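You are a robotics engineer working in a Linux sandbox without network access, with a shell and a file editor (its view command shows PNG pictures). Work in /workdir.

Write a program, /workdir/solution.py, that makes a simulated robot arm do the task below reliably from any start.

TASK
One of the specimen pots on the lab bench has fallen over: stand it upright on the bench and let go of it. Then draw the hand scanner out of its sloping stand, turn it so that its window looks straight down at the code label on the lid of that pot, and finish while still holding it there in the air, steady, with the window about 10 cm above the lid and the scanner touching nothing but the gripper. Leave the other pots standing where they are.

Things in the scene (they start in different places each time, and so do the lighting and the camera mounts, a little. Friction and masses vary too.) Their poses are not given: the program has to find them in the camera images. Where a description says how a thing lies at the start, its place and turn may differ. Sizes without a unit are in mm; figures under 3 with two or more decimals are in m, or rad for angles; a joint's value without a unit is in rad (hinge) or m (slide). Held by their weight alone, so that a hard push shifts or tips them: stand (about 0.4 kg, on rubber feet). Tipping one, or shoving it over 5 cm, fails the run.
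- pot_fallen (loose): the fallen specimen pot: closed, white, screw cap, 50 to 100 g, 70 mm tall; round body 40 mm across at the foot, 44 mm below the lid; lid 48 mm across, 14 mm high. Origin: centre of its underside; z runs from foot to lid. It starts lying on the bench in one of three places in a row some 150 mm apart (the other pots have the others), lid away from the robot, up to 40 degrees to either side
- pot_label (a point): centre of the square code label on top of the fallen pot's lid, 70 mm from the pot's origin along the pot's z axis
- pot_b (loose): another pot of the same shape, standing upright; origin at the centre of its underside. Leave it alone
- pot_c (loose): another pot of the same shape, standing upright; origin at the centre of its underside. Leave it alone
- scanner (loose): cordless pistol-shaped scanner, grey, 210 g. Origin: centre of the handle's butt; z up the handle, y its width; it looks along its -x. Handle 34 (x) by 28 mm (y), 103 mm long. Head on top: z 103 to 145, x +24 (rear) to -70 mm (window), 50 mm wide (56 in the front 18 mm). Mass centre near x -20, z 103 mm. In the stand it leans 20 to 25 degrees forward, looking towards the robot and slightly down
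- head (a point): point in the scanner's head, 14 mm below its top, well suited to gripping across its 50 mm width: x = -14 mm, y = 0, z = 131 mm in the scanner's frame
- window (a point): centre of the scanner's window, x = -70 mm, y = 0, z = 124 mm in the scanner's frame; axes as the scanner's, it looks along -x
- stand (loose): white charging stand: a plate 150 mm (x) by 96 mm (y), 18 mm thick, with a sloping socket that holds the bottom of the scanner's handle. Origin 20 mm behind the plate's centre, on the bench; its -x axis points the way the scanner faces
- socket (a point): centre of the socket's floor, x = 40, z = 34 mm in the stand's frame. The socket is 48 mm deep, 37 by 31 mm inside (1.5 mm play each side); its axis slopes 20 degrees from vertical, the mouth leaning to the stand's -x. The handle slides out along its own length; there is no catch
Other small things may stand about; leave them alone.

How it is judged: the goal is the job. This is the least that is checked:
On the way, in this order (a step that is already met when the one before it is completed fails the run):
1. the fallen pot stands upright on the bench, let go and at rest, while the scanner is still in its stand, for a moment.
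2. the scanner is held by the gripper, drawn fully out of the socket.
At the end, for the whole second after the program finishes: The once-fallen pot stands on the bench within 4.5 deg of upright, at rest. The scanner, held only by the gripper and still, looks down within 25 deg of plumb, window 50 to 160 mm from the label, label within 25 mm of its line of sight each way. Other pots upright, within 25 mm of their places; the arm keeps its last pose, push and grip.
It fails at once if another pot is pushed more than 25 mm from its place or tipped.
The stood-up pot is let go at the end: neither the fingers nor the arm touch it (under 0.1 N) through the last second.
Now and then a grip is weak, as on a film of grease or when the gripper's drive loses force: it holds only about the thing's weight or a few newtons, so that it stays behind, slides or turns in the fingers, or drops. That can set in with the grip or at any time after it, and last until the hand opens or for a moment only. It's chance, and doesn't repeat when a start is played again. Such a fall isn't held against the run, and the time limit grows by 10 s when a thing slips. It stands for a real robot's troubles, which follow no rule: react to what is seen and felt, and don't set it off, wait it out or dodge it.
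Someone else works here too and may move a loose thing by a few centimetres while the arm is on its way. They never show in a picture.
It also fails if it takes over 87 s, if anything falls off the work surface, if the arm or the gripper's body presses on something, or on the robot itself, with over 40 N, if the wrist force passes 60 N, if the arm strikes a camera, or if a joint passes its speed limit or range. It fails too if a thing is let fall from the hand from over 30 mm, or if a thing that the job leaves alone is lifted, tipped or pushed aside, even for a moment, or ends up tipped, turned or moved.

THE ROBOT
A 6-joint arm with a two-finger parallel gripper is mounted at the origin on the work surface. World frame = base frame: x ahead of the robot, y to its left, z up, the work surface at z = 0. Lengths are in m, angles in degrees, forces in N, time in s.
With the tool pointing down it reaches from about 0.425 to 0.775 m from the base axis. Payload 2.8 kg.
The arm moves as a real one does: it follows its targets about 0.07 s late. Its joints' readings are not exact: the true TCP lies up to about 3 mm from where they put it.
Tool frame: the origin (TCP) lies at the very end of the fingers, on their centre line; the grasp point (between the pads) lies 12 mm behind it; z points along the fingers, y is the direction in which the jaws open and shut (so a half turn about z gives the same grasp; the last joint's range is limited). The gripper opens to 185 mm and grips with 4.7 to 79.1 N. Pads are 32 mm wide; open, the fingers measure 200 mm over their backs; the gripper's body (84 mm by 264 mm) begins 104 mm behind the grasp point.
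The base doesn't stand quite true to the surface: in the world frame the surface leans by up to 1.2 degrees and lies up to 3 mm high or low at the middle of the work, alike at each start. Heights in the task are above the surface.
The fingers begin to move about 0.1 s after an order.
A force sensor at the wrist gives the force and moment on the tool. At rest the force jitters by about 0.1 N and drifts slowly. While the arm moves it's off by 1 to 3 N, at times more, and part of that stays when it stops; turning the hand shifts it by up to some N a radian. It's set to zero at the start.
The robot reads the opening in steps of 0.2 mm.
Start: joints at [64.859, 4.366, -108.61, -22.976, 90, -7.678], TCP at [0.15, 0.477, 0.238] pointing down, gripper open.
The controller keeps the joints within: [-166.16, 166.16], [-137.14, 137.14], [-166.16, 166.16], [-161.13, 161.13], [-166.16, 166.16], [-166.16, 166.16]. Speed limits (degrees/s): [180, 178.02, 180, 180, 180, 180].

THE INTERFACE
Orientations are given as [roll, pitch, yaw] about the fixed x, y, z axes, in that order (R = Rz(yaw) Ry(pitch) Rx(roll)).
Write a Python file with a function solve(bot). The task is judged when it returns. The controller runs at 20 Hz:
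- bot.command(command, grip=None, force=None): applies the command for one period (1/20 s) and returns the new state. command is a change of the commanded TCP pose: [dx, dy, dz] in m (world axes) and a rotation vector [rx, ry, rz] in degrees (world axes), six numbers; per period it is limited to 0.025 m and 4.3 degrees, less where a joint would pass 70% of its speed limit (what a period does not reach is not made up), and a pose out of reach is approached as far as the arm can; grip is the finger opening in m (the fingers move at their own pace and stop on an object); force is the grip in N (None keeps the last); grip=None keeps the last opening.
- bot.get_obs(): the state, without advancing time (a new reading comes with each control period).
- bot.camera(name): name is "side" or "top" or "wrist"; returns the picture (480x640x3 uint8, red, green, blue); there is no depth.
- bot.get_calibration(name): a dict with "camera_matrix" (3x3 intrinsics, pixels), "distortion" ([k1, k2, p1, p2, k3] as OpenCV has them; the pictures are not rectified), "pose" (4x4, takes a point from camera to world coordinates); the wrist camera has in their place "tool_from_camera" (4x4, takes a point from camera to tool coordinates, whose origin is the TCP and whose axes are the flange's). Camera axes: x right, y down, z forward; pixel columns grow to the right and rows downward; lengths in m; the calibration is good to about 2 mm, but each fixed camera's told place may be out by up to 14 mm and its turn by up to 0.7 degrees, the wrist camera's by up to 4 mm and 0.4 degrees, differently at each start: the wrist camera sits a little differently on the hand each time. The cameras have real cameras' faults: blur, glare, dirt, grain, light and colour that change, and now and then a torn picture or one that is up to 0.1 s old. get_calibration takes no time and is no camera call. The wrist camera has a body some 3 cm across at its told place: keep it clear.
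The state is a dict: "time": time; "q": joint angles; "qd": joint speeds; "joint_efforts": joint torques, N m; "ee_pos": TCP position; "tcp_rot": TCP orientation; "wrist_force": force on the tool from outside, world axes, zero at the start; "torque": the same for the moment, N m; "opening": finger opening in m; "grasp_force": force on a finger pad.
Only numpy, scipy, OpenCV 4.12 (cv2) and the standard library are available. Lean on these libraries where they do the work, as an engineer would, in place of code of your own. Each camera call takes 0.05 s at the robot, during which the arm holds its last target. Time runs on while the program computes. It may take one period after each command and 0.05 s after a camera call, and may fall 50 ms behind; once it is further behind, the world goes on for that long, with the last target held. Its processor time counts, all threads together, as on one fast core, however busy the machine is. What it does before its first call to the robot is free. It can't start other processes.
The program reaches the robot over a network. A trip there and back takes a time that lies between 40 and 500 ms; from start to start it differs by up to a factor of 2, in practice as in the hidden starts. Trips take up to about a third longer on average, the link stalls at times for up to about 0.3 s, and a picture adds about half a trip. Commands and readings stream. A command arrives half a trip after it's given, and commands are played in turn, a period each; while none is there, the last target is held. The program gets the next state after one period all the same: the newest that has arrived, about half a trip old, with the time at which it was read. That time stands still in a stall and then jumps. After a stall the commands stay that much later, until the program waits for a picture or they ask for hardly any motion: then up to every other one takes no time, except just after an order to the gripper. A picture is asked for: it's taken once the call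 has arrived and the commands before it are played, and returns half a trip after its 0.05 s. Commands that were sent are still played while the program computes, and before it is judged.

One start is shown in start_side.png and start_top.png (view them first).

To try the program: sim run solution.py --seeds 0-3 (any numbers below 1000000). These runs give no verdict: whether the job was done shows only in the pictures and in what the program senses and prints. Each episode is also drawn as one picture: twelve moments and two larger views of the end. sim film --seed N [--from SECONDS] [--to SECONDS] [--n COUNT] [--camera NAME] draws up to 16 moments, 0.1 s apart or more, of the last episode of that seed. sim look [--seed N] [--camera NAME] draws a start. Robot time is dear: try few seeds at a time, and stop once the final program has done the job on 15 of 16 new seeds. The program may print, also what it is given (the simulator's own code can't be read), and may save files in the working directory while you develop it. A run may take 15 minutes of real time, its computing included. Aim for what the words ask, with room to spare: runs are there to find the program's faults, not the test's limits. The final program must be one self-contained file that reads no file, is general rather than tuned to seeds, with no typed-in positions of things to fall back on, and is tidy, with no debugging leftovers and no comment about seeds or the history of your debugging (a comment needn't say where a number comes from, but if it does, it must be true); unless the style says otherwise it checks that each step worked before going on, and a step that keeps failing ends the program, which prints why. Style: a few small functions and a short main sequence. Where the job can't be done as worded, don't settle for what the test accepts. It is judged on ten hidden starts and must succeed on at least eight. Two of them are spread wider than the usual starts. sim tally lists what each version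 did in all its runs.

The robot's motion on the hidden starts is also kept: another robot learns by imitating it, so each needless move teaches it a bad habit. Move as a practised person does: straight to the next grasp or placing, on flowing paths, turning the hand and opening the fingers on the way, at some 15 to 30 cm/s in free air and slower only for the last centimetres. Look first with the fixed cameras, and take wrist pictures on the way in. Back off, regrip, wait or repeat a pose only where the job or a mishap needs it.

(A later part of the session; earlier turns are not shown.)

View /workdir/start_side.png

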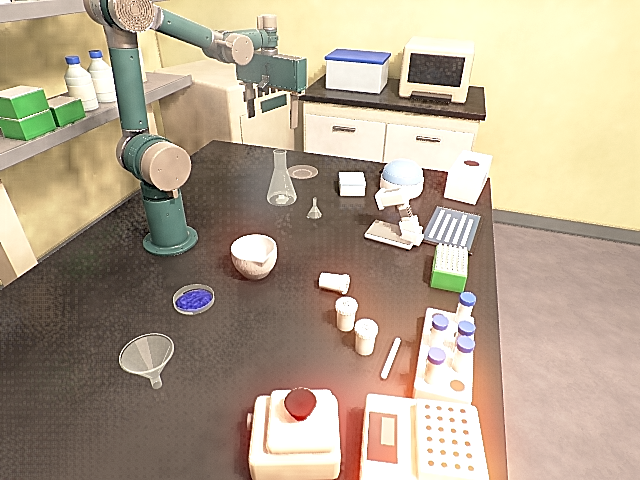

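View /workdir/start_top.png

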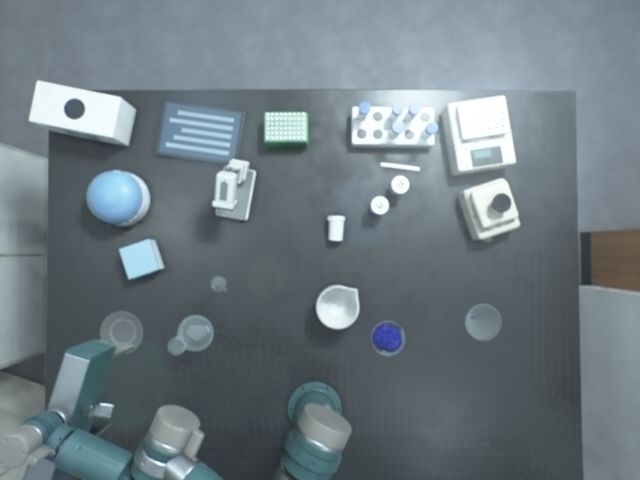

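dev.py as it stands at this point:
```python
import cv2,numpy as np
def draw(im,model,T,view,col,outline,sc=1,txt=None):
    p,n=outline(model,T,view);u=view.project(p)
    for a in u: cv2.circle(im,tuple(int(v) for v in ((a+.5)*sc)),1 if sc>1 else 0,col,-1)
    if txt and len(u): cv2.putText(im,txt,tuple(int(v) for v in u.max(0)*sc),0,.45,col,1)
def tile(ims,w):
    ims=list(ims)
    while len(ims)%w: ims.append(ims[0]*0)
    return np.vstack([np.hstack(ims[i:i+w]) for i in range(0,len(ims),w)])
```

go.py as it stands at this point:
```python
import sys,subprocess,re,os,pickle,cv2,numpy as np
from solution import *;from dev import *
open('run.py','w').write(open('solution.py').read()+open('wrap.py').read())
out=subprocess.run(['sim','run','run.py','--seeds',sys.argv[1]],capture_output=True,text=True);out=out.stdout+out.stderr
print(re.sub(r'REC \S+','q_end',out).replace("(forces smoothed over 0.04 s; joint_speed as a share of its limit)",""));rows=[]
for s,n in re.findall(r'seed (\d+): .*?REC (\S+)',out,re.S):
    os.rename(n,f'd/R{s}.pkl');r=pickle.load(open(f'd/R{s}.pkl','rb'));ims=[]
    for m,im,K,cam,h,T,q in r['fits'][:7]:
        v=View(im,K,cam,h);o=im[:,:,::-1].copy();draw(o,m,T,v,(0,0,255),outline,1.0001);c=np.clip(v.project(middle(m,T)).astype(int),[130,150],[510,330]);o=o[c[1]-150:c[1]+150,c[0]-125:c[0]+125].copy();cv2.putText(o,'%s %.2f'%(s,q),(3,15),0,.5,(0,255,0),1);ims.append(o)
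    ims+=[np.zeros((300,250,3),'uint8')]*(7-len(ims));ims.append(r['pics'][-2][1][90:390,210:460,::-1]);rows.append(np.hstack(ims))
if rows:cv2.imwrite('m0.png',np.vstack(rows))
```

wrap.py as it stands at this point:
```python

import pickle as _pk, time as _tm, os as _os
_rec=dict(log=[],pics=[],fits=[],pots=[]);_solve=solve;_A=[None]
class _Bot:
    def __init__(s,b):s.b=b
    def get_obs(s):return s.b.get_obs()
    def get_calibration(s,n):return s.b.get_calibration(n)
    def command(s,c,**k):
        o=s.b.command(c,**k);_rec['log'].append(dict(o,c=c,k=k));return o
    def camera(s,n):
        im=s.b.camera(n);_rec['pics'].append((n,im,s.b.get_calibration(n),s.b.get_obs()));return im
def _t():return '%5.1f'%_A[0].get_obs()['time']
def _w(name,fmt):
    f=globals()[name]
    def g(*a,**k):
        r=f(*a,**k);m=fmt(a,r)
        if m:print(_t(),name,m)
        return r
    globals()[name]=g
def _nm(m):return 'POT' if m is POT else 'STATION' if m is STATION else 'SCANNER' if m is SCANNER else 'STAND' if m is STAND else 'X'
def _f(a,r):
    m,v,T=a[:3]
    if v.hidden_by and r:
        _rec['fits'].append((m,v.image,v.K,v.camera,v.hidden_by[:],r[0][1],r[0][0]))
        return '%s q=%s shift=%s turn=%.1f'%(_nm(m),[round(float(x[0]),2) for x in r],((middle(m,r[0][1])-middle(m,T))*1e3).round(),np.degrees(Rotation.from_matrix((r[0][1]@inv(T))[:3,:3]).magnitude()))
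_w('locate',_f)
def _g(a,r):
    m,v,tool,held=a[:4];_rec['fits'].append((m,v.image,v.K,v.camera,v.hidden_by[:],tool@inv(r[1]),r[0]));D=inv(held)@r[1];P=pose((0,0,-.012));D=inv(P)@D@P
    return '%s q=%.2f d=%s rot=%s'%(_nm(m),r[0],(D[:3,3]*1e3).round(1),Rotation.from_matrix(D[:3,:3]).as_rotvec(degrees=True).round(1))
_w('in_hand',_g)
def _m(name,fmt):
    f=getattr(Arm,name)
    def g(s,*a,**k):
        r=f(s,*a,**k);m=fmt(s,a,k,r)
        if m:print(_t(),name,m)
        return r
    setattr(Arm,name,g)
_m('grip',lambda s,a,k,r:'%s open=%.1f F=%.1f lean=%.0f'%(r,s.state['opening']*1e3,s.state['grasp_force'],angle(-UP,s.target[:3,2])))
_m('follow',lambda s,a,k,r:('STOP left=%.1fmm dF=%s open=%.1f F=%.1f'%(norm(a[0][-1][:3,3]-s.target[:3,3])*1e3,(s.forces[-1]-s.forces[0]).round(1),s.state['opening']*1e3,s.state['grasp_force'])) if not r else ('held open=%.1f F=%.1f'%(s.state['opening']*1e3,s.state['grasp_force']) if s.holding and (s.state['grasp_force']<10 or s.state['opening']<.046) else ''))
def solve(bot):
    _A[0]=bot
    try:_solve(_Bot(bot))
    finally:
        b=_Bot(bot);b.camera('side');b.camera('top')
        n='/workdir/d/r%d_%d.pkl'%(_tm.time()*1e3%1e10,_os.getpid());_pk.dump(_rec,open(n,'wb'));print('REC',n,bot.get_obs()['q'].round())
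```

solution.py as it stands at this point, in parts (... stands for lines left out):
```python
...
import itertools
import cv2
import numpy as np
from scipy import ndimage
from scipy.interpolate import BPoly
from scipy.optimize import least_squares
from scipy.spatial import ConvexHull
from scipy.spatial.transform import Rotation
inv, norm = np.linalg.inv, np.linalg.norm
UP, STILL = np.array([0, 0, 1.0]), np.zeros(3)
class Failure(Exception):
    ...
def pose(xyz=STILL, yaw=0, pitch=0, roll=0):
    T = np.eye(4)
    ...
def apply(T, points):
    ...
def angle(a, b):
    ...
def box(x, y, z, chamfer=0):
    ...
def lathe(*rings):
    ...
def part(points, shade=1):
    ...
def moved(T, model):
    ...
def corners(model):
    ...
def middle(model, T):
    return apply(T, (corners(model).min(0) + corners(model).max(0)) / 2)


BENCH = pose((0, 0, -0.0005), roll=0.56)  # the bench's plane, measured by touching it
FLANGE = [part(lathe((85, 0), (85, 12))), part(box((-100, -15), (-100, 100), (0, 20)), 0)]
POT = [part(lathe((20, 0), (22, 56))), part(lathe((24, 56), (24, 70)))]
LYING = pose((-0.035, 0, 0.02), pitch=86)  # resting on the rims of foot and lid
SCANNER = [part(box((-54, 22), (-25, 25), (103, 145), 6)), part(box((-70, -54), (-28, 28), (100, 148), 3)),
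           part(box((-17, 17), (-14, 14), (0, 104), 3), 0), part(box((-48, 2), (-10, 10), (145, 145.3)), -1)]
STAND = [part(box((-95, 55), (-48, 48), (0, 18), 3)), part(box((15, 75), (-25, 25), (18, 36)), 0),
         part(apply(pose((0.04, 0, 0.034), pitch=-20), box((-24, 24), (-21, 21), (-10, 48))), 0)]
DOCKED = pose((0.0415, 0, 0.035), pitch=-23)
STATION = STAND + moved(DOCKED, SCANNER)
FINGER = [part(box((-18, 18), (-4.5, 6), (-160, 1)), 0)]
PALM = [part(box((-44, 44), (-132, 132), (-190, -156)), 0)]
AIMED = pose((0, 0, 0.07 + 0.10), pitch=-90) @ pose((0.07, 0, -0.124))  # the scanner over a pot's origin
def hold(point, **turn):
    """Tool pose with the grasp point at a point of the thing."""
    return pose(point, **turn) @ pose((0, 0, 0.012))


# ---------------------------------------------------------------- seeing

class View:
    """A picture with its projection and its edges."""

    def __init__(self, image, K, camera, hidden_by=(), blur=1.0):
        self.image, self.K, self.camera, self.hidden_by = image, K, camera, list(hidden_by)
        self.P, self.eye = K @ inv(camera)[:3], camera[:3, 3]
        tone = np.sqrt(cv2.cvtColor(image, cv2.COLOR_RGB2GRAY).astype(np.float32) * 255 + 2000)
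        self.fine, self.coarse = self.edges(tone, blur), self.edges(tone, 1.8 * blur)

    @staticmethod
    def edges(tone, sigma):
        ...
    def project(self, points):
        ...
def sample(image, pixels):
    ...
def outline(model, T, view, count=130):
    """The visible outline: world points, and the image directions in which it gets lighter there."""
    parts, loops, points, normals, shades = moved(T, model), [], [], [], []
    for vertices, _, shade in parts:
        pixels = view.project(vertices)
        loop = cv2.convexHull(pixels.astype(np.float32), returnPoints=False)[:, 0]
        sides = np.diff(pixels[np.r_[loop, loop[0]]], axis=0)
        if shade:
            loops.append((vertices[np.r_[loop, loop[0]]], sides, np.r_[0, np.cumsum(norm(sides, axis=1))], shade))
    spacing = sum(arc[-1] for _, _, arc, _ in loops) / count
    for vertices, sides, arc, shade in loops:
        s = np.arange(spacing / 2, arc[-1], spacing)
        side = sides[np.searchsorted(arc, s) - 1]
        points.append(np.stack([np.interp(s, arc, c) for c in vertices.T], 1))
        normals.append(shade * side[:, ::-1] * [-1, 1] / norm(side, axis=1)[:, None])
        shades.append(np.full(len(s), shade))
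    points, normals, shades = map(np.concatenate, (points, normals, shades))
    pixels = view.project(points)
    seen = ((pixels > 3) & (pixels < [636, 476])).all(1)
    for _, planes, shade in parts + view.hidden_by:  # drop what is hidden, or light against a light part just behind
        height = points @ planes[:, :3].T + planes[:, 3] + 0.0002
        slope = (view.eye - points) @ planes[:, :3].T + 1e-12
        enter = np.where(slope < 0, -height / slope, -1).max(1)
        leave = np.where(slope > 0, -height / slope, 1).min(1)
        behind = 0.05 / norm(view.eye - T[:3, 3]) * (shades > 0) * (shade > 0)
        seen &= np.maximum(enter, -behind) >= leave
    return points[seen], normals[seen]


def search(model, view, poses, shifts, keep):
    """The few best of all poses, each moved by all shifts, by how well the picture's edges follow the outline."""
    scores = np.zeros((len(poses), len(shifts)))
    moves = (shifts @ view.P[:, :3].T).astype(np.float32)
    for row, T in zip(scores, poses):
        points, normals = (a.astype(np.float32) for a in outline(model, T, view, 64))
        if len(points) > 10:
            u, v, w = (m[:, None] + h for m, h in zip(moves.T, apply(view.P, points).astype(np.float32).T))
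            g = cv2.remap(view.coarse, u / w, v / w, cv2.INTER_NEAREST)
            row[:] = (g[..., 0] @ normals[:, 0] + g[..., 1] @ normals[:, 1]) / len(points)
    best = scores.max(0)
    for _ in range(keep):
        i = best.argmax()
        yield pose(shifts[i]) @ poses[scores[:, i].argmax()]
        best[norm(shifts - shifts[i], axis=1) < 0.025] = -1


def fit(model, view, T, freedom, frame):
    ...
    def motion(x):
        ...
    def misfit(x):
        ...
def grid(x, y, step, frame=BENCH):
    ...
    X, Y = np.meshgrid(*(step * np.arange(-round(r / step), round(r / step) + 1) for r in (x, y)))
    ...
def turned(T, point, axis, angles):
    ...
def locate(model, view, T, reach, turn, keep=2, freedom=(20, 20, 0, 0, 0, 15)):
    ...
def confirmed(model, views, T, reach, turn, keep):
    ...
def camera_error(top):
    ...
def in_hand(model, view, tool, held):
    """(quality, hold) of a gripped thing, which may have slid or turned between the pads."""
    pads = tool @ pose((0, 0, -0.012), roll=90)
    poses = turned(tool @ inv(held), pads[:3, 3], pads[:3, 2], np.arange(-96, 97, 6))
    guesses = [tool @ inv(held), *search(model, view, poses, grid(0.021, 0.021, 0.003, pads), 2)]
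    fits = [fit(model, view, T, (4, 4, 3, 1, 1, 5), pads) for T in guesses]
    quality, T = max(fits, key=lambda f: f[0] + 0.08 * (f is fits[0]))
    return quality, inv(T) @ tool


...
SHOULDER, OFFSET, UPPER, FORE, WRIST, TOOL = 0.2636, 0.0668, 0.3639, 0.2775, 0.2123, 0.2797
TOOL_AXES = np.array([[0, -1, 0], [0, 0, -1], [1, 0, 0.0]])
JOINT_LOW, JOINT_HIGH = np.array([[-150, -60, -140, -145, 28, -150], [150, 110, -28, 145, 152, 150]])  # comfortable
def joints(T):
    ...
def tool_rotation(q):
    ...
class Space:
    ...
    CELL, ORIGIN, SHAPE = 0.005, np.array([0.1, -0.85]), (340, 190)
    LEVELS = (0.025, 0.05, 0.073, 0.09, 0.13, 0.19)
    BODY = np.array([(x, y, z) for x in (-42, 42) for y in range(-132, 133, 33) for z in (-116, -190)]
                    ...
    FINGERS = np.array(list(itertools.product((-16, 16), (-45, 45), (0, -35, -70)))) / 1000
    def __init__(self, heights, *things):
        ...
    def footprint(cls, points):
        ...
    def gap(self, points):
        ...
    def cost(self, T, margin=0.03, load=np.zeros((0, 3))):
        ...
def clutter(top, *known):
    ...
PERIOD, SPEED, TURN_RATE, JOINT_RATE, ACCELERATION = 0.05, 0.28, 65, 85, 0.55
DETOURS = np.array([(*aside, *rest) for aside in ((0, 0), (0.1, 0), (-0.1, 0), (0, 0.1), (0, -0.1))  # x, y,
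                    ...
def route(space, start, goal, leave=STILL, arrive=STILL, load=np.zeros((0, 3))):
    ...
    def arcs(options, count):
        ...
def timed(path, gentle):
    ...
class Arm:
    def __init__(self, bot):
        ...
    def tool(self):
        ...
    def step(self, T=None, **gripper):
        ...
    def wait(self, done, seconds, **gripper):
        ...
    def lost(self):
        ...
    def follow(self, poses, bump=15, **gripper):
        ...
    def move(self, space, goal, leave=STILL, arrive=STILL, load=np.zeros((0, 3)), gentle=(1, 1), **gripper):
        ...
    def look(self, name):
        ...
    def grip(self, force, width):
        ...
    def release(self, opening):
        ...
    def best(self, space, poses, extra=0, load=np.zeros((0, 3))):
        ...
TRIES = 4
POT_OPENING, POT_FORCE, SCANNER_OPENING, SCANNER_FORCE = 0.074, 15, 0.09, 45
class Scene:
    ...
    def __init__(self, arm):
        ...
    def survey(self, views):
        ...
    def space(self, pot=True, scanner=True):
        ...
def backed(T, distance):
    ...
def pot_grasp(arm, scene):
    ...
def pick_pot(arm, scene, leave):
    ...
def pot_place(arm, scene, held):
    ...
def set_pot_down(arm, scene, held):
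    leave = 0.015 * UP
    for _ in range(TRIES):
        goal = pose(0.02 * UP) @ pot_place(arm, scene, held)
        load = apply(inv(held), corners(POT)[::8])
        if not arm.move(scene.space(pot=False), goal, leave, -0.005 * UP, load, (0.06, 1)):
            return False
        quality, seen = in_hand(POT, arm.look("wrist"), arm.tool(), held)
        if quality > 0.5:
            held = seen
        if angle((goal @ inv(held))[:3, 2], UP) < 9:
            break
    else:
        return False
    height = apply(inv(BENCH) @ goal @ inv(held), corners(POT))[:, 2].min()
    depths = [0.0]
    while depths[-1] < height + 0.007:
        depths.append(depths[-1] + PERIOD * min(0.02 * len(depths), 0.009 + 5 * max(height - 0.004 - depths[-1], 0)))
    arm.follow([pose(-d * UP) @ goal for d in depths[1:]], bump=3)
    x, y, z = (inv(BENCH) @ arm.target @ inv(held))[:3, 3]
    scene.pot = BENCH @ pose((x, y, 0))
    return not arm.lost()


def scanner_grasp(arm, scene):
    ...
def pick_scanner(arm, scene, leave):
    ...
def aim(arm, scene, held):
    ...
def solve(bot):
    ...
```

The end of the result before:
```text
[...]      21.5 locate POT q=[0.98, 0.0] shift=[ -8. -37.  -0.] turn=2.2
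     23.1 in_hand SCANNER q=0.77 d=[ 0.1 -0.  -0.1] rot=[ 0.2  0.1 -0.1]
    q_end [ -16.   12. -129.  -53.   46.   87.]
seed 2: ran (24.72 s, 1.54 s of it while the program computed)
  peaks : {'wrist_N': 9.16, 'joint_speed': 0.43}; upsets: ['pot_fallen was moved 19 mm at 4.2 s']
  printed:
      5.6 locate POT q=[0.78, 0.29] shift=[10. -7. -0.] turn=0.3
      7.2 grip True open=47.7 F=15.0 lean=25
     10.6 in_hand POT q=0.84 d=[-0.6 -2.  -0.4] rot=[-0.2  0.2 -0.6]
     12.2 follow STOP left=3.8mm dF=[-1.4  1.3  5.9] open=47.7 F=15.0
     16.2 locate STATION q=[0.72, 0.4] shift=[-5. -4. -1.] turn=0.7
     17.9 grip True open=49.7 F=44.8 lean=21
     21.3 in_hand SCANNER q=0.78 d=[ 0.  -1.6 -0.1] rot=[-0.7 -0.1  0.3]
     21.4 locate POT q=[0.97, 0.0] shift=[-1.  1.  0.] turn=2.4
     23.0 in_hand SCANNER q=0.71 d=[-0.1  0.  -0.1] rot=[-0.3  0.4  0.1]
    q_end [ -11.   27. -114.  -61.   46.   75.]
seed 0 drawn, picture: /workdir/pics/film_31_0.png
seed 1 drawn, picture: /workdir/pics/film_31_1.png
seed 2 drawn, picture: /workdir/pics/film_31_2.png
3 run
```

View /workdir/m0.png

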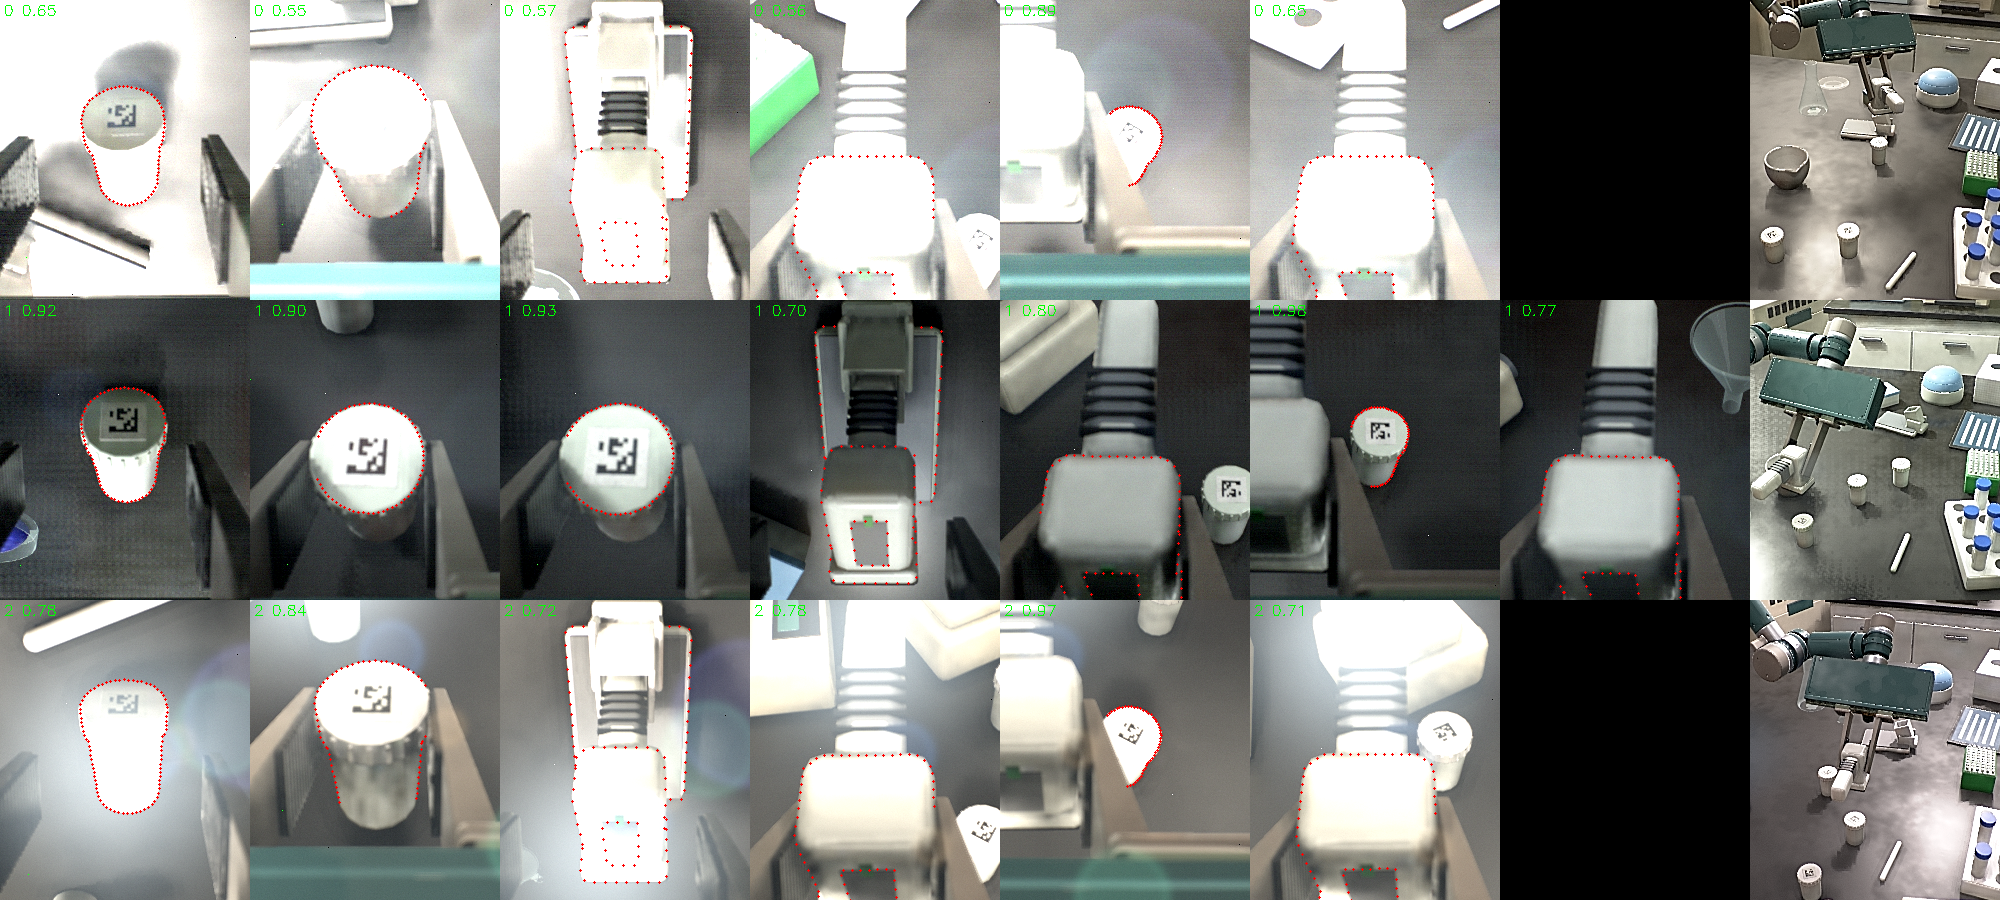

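```bash
cd /workdir; python3 - <<'E'
s=open('solution.py').read()
s=s.replace("    spacing = sum(arc[-1] for _, _, arc, _ in loops) / count\n","    distance = norm(view.eye - middle(model, T))\n    spacing = 3.2 * norm(np.ptp(corners(model), axis=0)) * view.K[0, 0] / distance / count\n")
s=s.replace("0.05 / norm(view.eye - T[:3, 3]) * (shades > 0) * (shade > 0)","0.05 / distance * (shades == 1) * (shade == 1)")
s=s.replace("normals.append(shade * side","normals.append(np.sign(shade) * side")
s=s.replace("g[..., 1] @ normals[:, 1]) / len(points)","g[..., 1] @ normals[:, 1]) - 0.15 * len(points)").replace("scores = np.zeros((len(poses), len(shifts)))","scores = np.full((len(poses), len(shifts)), -99.0)").replace("< 0.025] = -1","< 0.025] = -99")
s=s.replace("        tone = np.sqrt(cv2.cvtColor(image, cv2.COLOR_RGB2GRAY).astype(np.float32) * 255 + 2000)\n","        tone = cv2.transform(cv2.LUT(image, self.TONES), np.full((1, 3), 1 / 3))\n")
s=s.replace('''its edges."""

    def __init__(self, image''','''its edges."""
    TONES = np.float32(150 * np.arcsin(np.linspace(-0.96, 0.97, 256)))  # stretches shadows and highlights

    def __init__(self, image''').replace("150 * np.arcsin","100 * np.arcsin")
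s=s.replace("LYING =","POT_LIT = POT + [part(lathe((23.5, 70), (23.5, 70.3)), 2)]\nLYING =")
s=s.replace("part(box((-17, 17), (-14, 14), (0, 104), 3), 0),","part(box((-17, 17), (-14, 14), (0, 48), 3)), part(box((-17, 17), (-14, 14), (44, 104)), 0),\n          ")
s=s.replace("quality, T = max(fits, key=lambda f: f[0] + 0.08 * (f is fits[0]))","quality, T = max(fits, key=lambda f: (f[0] - 0.3) * len(outline(model, f[1], view)[0]) * (1.15 if f is fits[0] else 1))")
s=s.replace("in_hand(POT, ","in_hand(POT_LIT, ")
open('solution.py','w').write(s)
E
sed -i "s/'POT' if m is POT else/'POT' if m is POT or m is POT_LIT else/" wrap.py
cat > t4.py <<'E'
from solution import *;from dev import *;import pickle,sys
ims=[]
for s in sys.argv[1:]:
    r=pickle.load(open(f'd/R{s}.pkl','rb'));m,im,K,cam,h,T,q=[f for f in r['fits'] if len(f[0])<=3][1]
    o=[p for p in r['pics'] if p[0]=='wrist' and (p[1]==im).all()][0][3];tool=pose(o['ee_pos'],*o['tcp_rot'][::-1]);v=View(im,K,cam,h,1.3)
    pads=tool@pose((0,0,-.012),roll=90);T0=pose(pads[:3,3]-[0,0,.059]+.004*tool[:3,2]*[-1,-1,0])
    for M in(POT,POT_LIT):
        out=[]
        for a in range(-60,61,12):
            g=next(search(M,v,turned(T0,pads[:3,3],pads[:3,2],[a]),grid(.021,.021,.003,pads),1));q,T=fit(M,v,g,(4,4,3,1,1,3),pads);n=len(outline(M,T,v)[0]);out.append('%d:%.2f/%d'%(a,q,(q-.3)*n))
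        print(s,*out)
E
python3 t4.py 0 1 2; python3 go.py 3-8
```

View /workdir/m0.png

```text
0 -60:0.53/19 -48:0.64/24 -36:0.81/38 -24:0.68/26 -12:0.79/34 0:0.62/25 12:0.65/25 24:0.59/19 36:0.54/16 48:0.31/1 60:0.32/1
0 -60:0.52/30 -48:0.73/57 -36:0.75/61 -24:0.78/66 -12:0.80/68 0:0.73/58 12:0.61/41 24:0.50/25 36:0.47/21 48:0.39/10 60:0.34/4
1 -60:0.53/17 -48:0.64/24 -36:0.90/38 -24:0.92/40 -12:0.83/37 0:0.80/39 12:0.65/25 24:0.56/19 36:0.61/23 48:0.57/20 60:0.51/15
1 -60:0.72/58 -48:0.75/62 -36:0.86/73 -24:0.90/77 -12:0.83/72 0:0.80/69 12:0.72/53 24:0.68/48 36:0.45/19 48:0.54/29 60:0.44/13
2 -60:0.49/14 -48:0.66/28 -36:0.57/20 -24:0.60/21 -12:0.76/30 0:0.81/34 12:0.84/34 24:0.82/36 36:0.59/18 48:0.54/14 60:0.66/23
2 -60:0.56/36 -48:0.58/42 -36:0.65/48 -24:0.66/47 -12:0.90/72 0:0.92/74 12:0.81/60 24:0.69/49 36:0.53/23 48:0.68/33 60:0.73/34
seed 3: ran (24.42 s, 1.12 s of it while the program computed)
  peaks : {'wrist_N': 5.34, 'joint_speed': 0.47}; upsets: ['pot_fallen was moved 25 mm at 4.0 s']
  printed:
      5.5 locate POT q=[0.99, 0.38] shift=[-19.  20.   0.] turn=0.1
      7.1 grip True open=47.7 F=15.0 lean=30
     10.7 in_hand POT q=0.90 d=[-1.7 -1.2  1.9] rot=[-0.4 -0.9 -0.5]
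     11.8 follow STOP left=9.0mm dF=[-0.9  0.9  5.3] open=47.7 F=15.0
     15.9 locate STATION q=[0.91, 0.46] shift=[-4. -4. -1.] turn=0.4
     17.5 grip True open=49.7 F=44.9 lean=17
     21.3 in_hand SCANNER q=0.81 d=[ 1.1 -0.4 -1.9] rot=[ 0.4  0.3 -0.5]
     21.3 locate POT q=[0.94, 0.0] shift=[ 1. -0. -0.] turn=1.2
     22.8 in_hand SCANNER q=0.79 d=[-0.  -0.1 -0.2] rot=[-0.1 -0.1 -0.1]
    q_end [ -23.   37. -104.  -68.   41.   69.]
seed 4: ran (24.67 s, 1.31 s of it while the program computed)
  peaks : {'wrist_N': 11.65, 'joint_speed': 0.38}
  printed:
      5.4 locate POT q=[0.94, 0.36] shift=[ 2. -0. -0.] turn=0.7
      6.9 grip True open=47.7 F=15.0 lean=15
     10.2 in_hand POT q=0.85 d=[-0.3 -1.7 -1.2] rot=[-0.2 -1.8 -0.7]
     11.4 follow STOP left=7.2mm dF=[-2.5  1.5 10.1] open=47.7 F=15.0
     15.9 locate STATION q=[0.79, 0.34] shift=[-3.  4. -6.] turn=0.7
     17.6 grip True open=49.7 F=45.0 lean=16
     21.4 in_hand SCANNER q=0.80 d=[-0.5 -1.1  2.3] rot=[-0.4  1.1 -0.2]
     21.4 locate POT q=[0.92, 0.0] shift=[ 1. -0. -0.] turn=2.1
     23.0 in_hand SCANNER q=0.77 d=[-0.  -0.1  0.1] rot=[-0.   0.1 -0.1]
    q_end [  -9.   25. -127.  -72.   40.   76.]
seed 5: ran (24.77 s, 1.26 s of it while the program computed)
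  peaks : {'wrist_N': 12.26, 'joint_speed': 0.42}
  printed:
      4.3 locate POT q=[0.87, 0.29] shift=[ 7. -0. -0.] turn=0.1
      5.9 grip True open=47.7 F=15.0 lean=45
      9.5 in_hand POT q=0.97 d=[  5.6  -2.  -14. ] rot=[ -3.  -15.2  -0.8]
     11.3 in_hand POT q=0.93 d=[ 0.5 -0.3  1.7] rot=[0.3 5.1 0.1]
     12.8 follow STOP left=4.5mm dF=[-1.2 -1.8  9.6] open=47.5 F=15.0
     16.7 locate STATION q=[0.81, 0.46] shift=[ 3.  4. -5.] turn=0.4
     18.3 grip True open=49.7 F=44.9 lean=12
     21.5 in_hand SCANNER q=0.87 d=[ 0.9 -1.8 -1.2] rot=[-0.3  0.7  0.2]
     21.5 locate POT q=[0.79, 0.0] shift=[ 15. -11.  -0.] turn=1.2
     23.1 in_hand SCANNER q=0.88 d=[-0.2 -0.3  1.1] rot=[-0.3 -0.  -0.1]
    q_end [  28.   17. -125.  -47.   34.   96.]
seed 6: ran (6.17 s, 0.82 s of it while the program computed)
  peaks : {'wrist_N': 2.67, 'joint_speed': 0.3}
  printed:
      4.4 locate POT q=[0.42, 0.26] shift=[-41.  -1.  -0.] turn=2.2
      4.6 locate POT q=[0.41, 0.28] shift=[-40.  -1.  -0.] turn=8.0
    Stopped: pot
    q_end [ -3.  45. -63.  11.  92.   3.]
seed 7: ran (22.97 s, 1.27 s of it while the program computed)
  peaks : {'wrist_N': 6.68, 'joint_speed': 0.44}
  printed:
      4.7 locate POT q=[0.99, 0.11] shift=[-0. -6. -0.] turn=0.4
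      6.2 grip True open=47.7 F=15.0 lean=20
      9.7 in_hand POT q=0.70 d=[-1.3 -0.4 -0.2] rot=[ 0.3 -4.6  0.4]
     11.2 follow STOP left=4.9mm dF=[-2.  -0.1  6.2] open=47.7 F=15.0
     15.1 locate STATION q=[0.93, 0.45] shift=[-0. -7. -1.] turn=0.2
     16.7 grip True open=49.7 F=44.9 lean=22
     19.8 in_hand SCANNER q=0.67 d=[-0.8 -0.1  0.5] rot=[-0.1  0.3 -0.4]
     19.8 locate POT q=[0.96, 0.0] shift=[-1. -2. -0.] turn=1.0
     21.4 in_hand SCANNER q=0.73 d=[ 0.8  0.3 -2. ] rot=[0.1 3.7 0.3]
    q_end [  16.   29. -108.  -56.   45.   77.]
seed 8: ran (22.32 s, 1.36 s of it while the program computed)
  peaks : {'wrist_N': 11.28, 'joint_speed': 0.47}; upsets: ['pot_fallen was moved 16 mm at 3.7 s']
  printed:
      4.7 locate POT q=[0.75, 0.34] shift=[ 6. 13.  0.] turn=0.2
      6.2 grip True open=47.7 F=15.0 lean=40
      9.3 in_hand POT q=0.91 d=[-2.  -0.3  3.6] rot=[-0.2 -0.7 -0.2]
     10.5 follow STOP left=7.7mm dF=[-2.7  0.3  8.9] open=47.7 F=15.0
     14.2 locate STATION q=[0.74, 0.51] shift=[-5. -0.  0.] turn=0.5
     15.8 grip True open=49.7 F=45.0 lean=22
     19.0 in_hand SCANNER q=0.73 d=[ 0.7  0.  -1.5] rot=[-0.1  0.1 -0.5]
     19.0 locate POT q=[0.75, 0.0] shift=[2. 5. 0.] turn=2.1
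     20.6 in_hand SCANNER q=0.68 d=[ 0.3  0.3 -1.3] rot=[-0.2  0.5 -0.4]
    q_end [  -0.   15. -122.  -47.   45.   89.]
seed 3 drawn, picture: /workdir/pics/film_37_3.png
seed 4 drawn, picture: /workdir/pics/film_37_4.png
seed 5 drawn, picture: /workdir/pics/film_37_5.png
seed 6 drawn, picture: /workdir/pics/film_37_6.png
seed 7 drawn, picture: /workdir/pics/film_37_7.png
seed 8 drawn, picture: /workdir/pics/film_37_8.png
6 run
```

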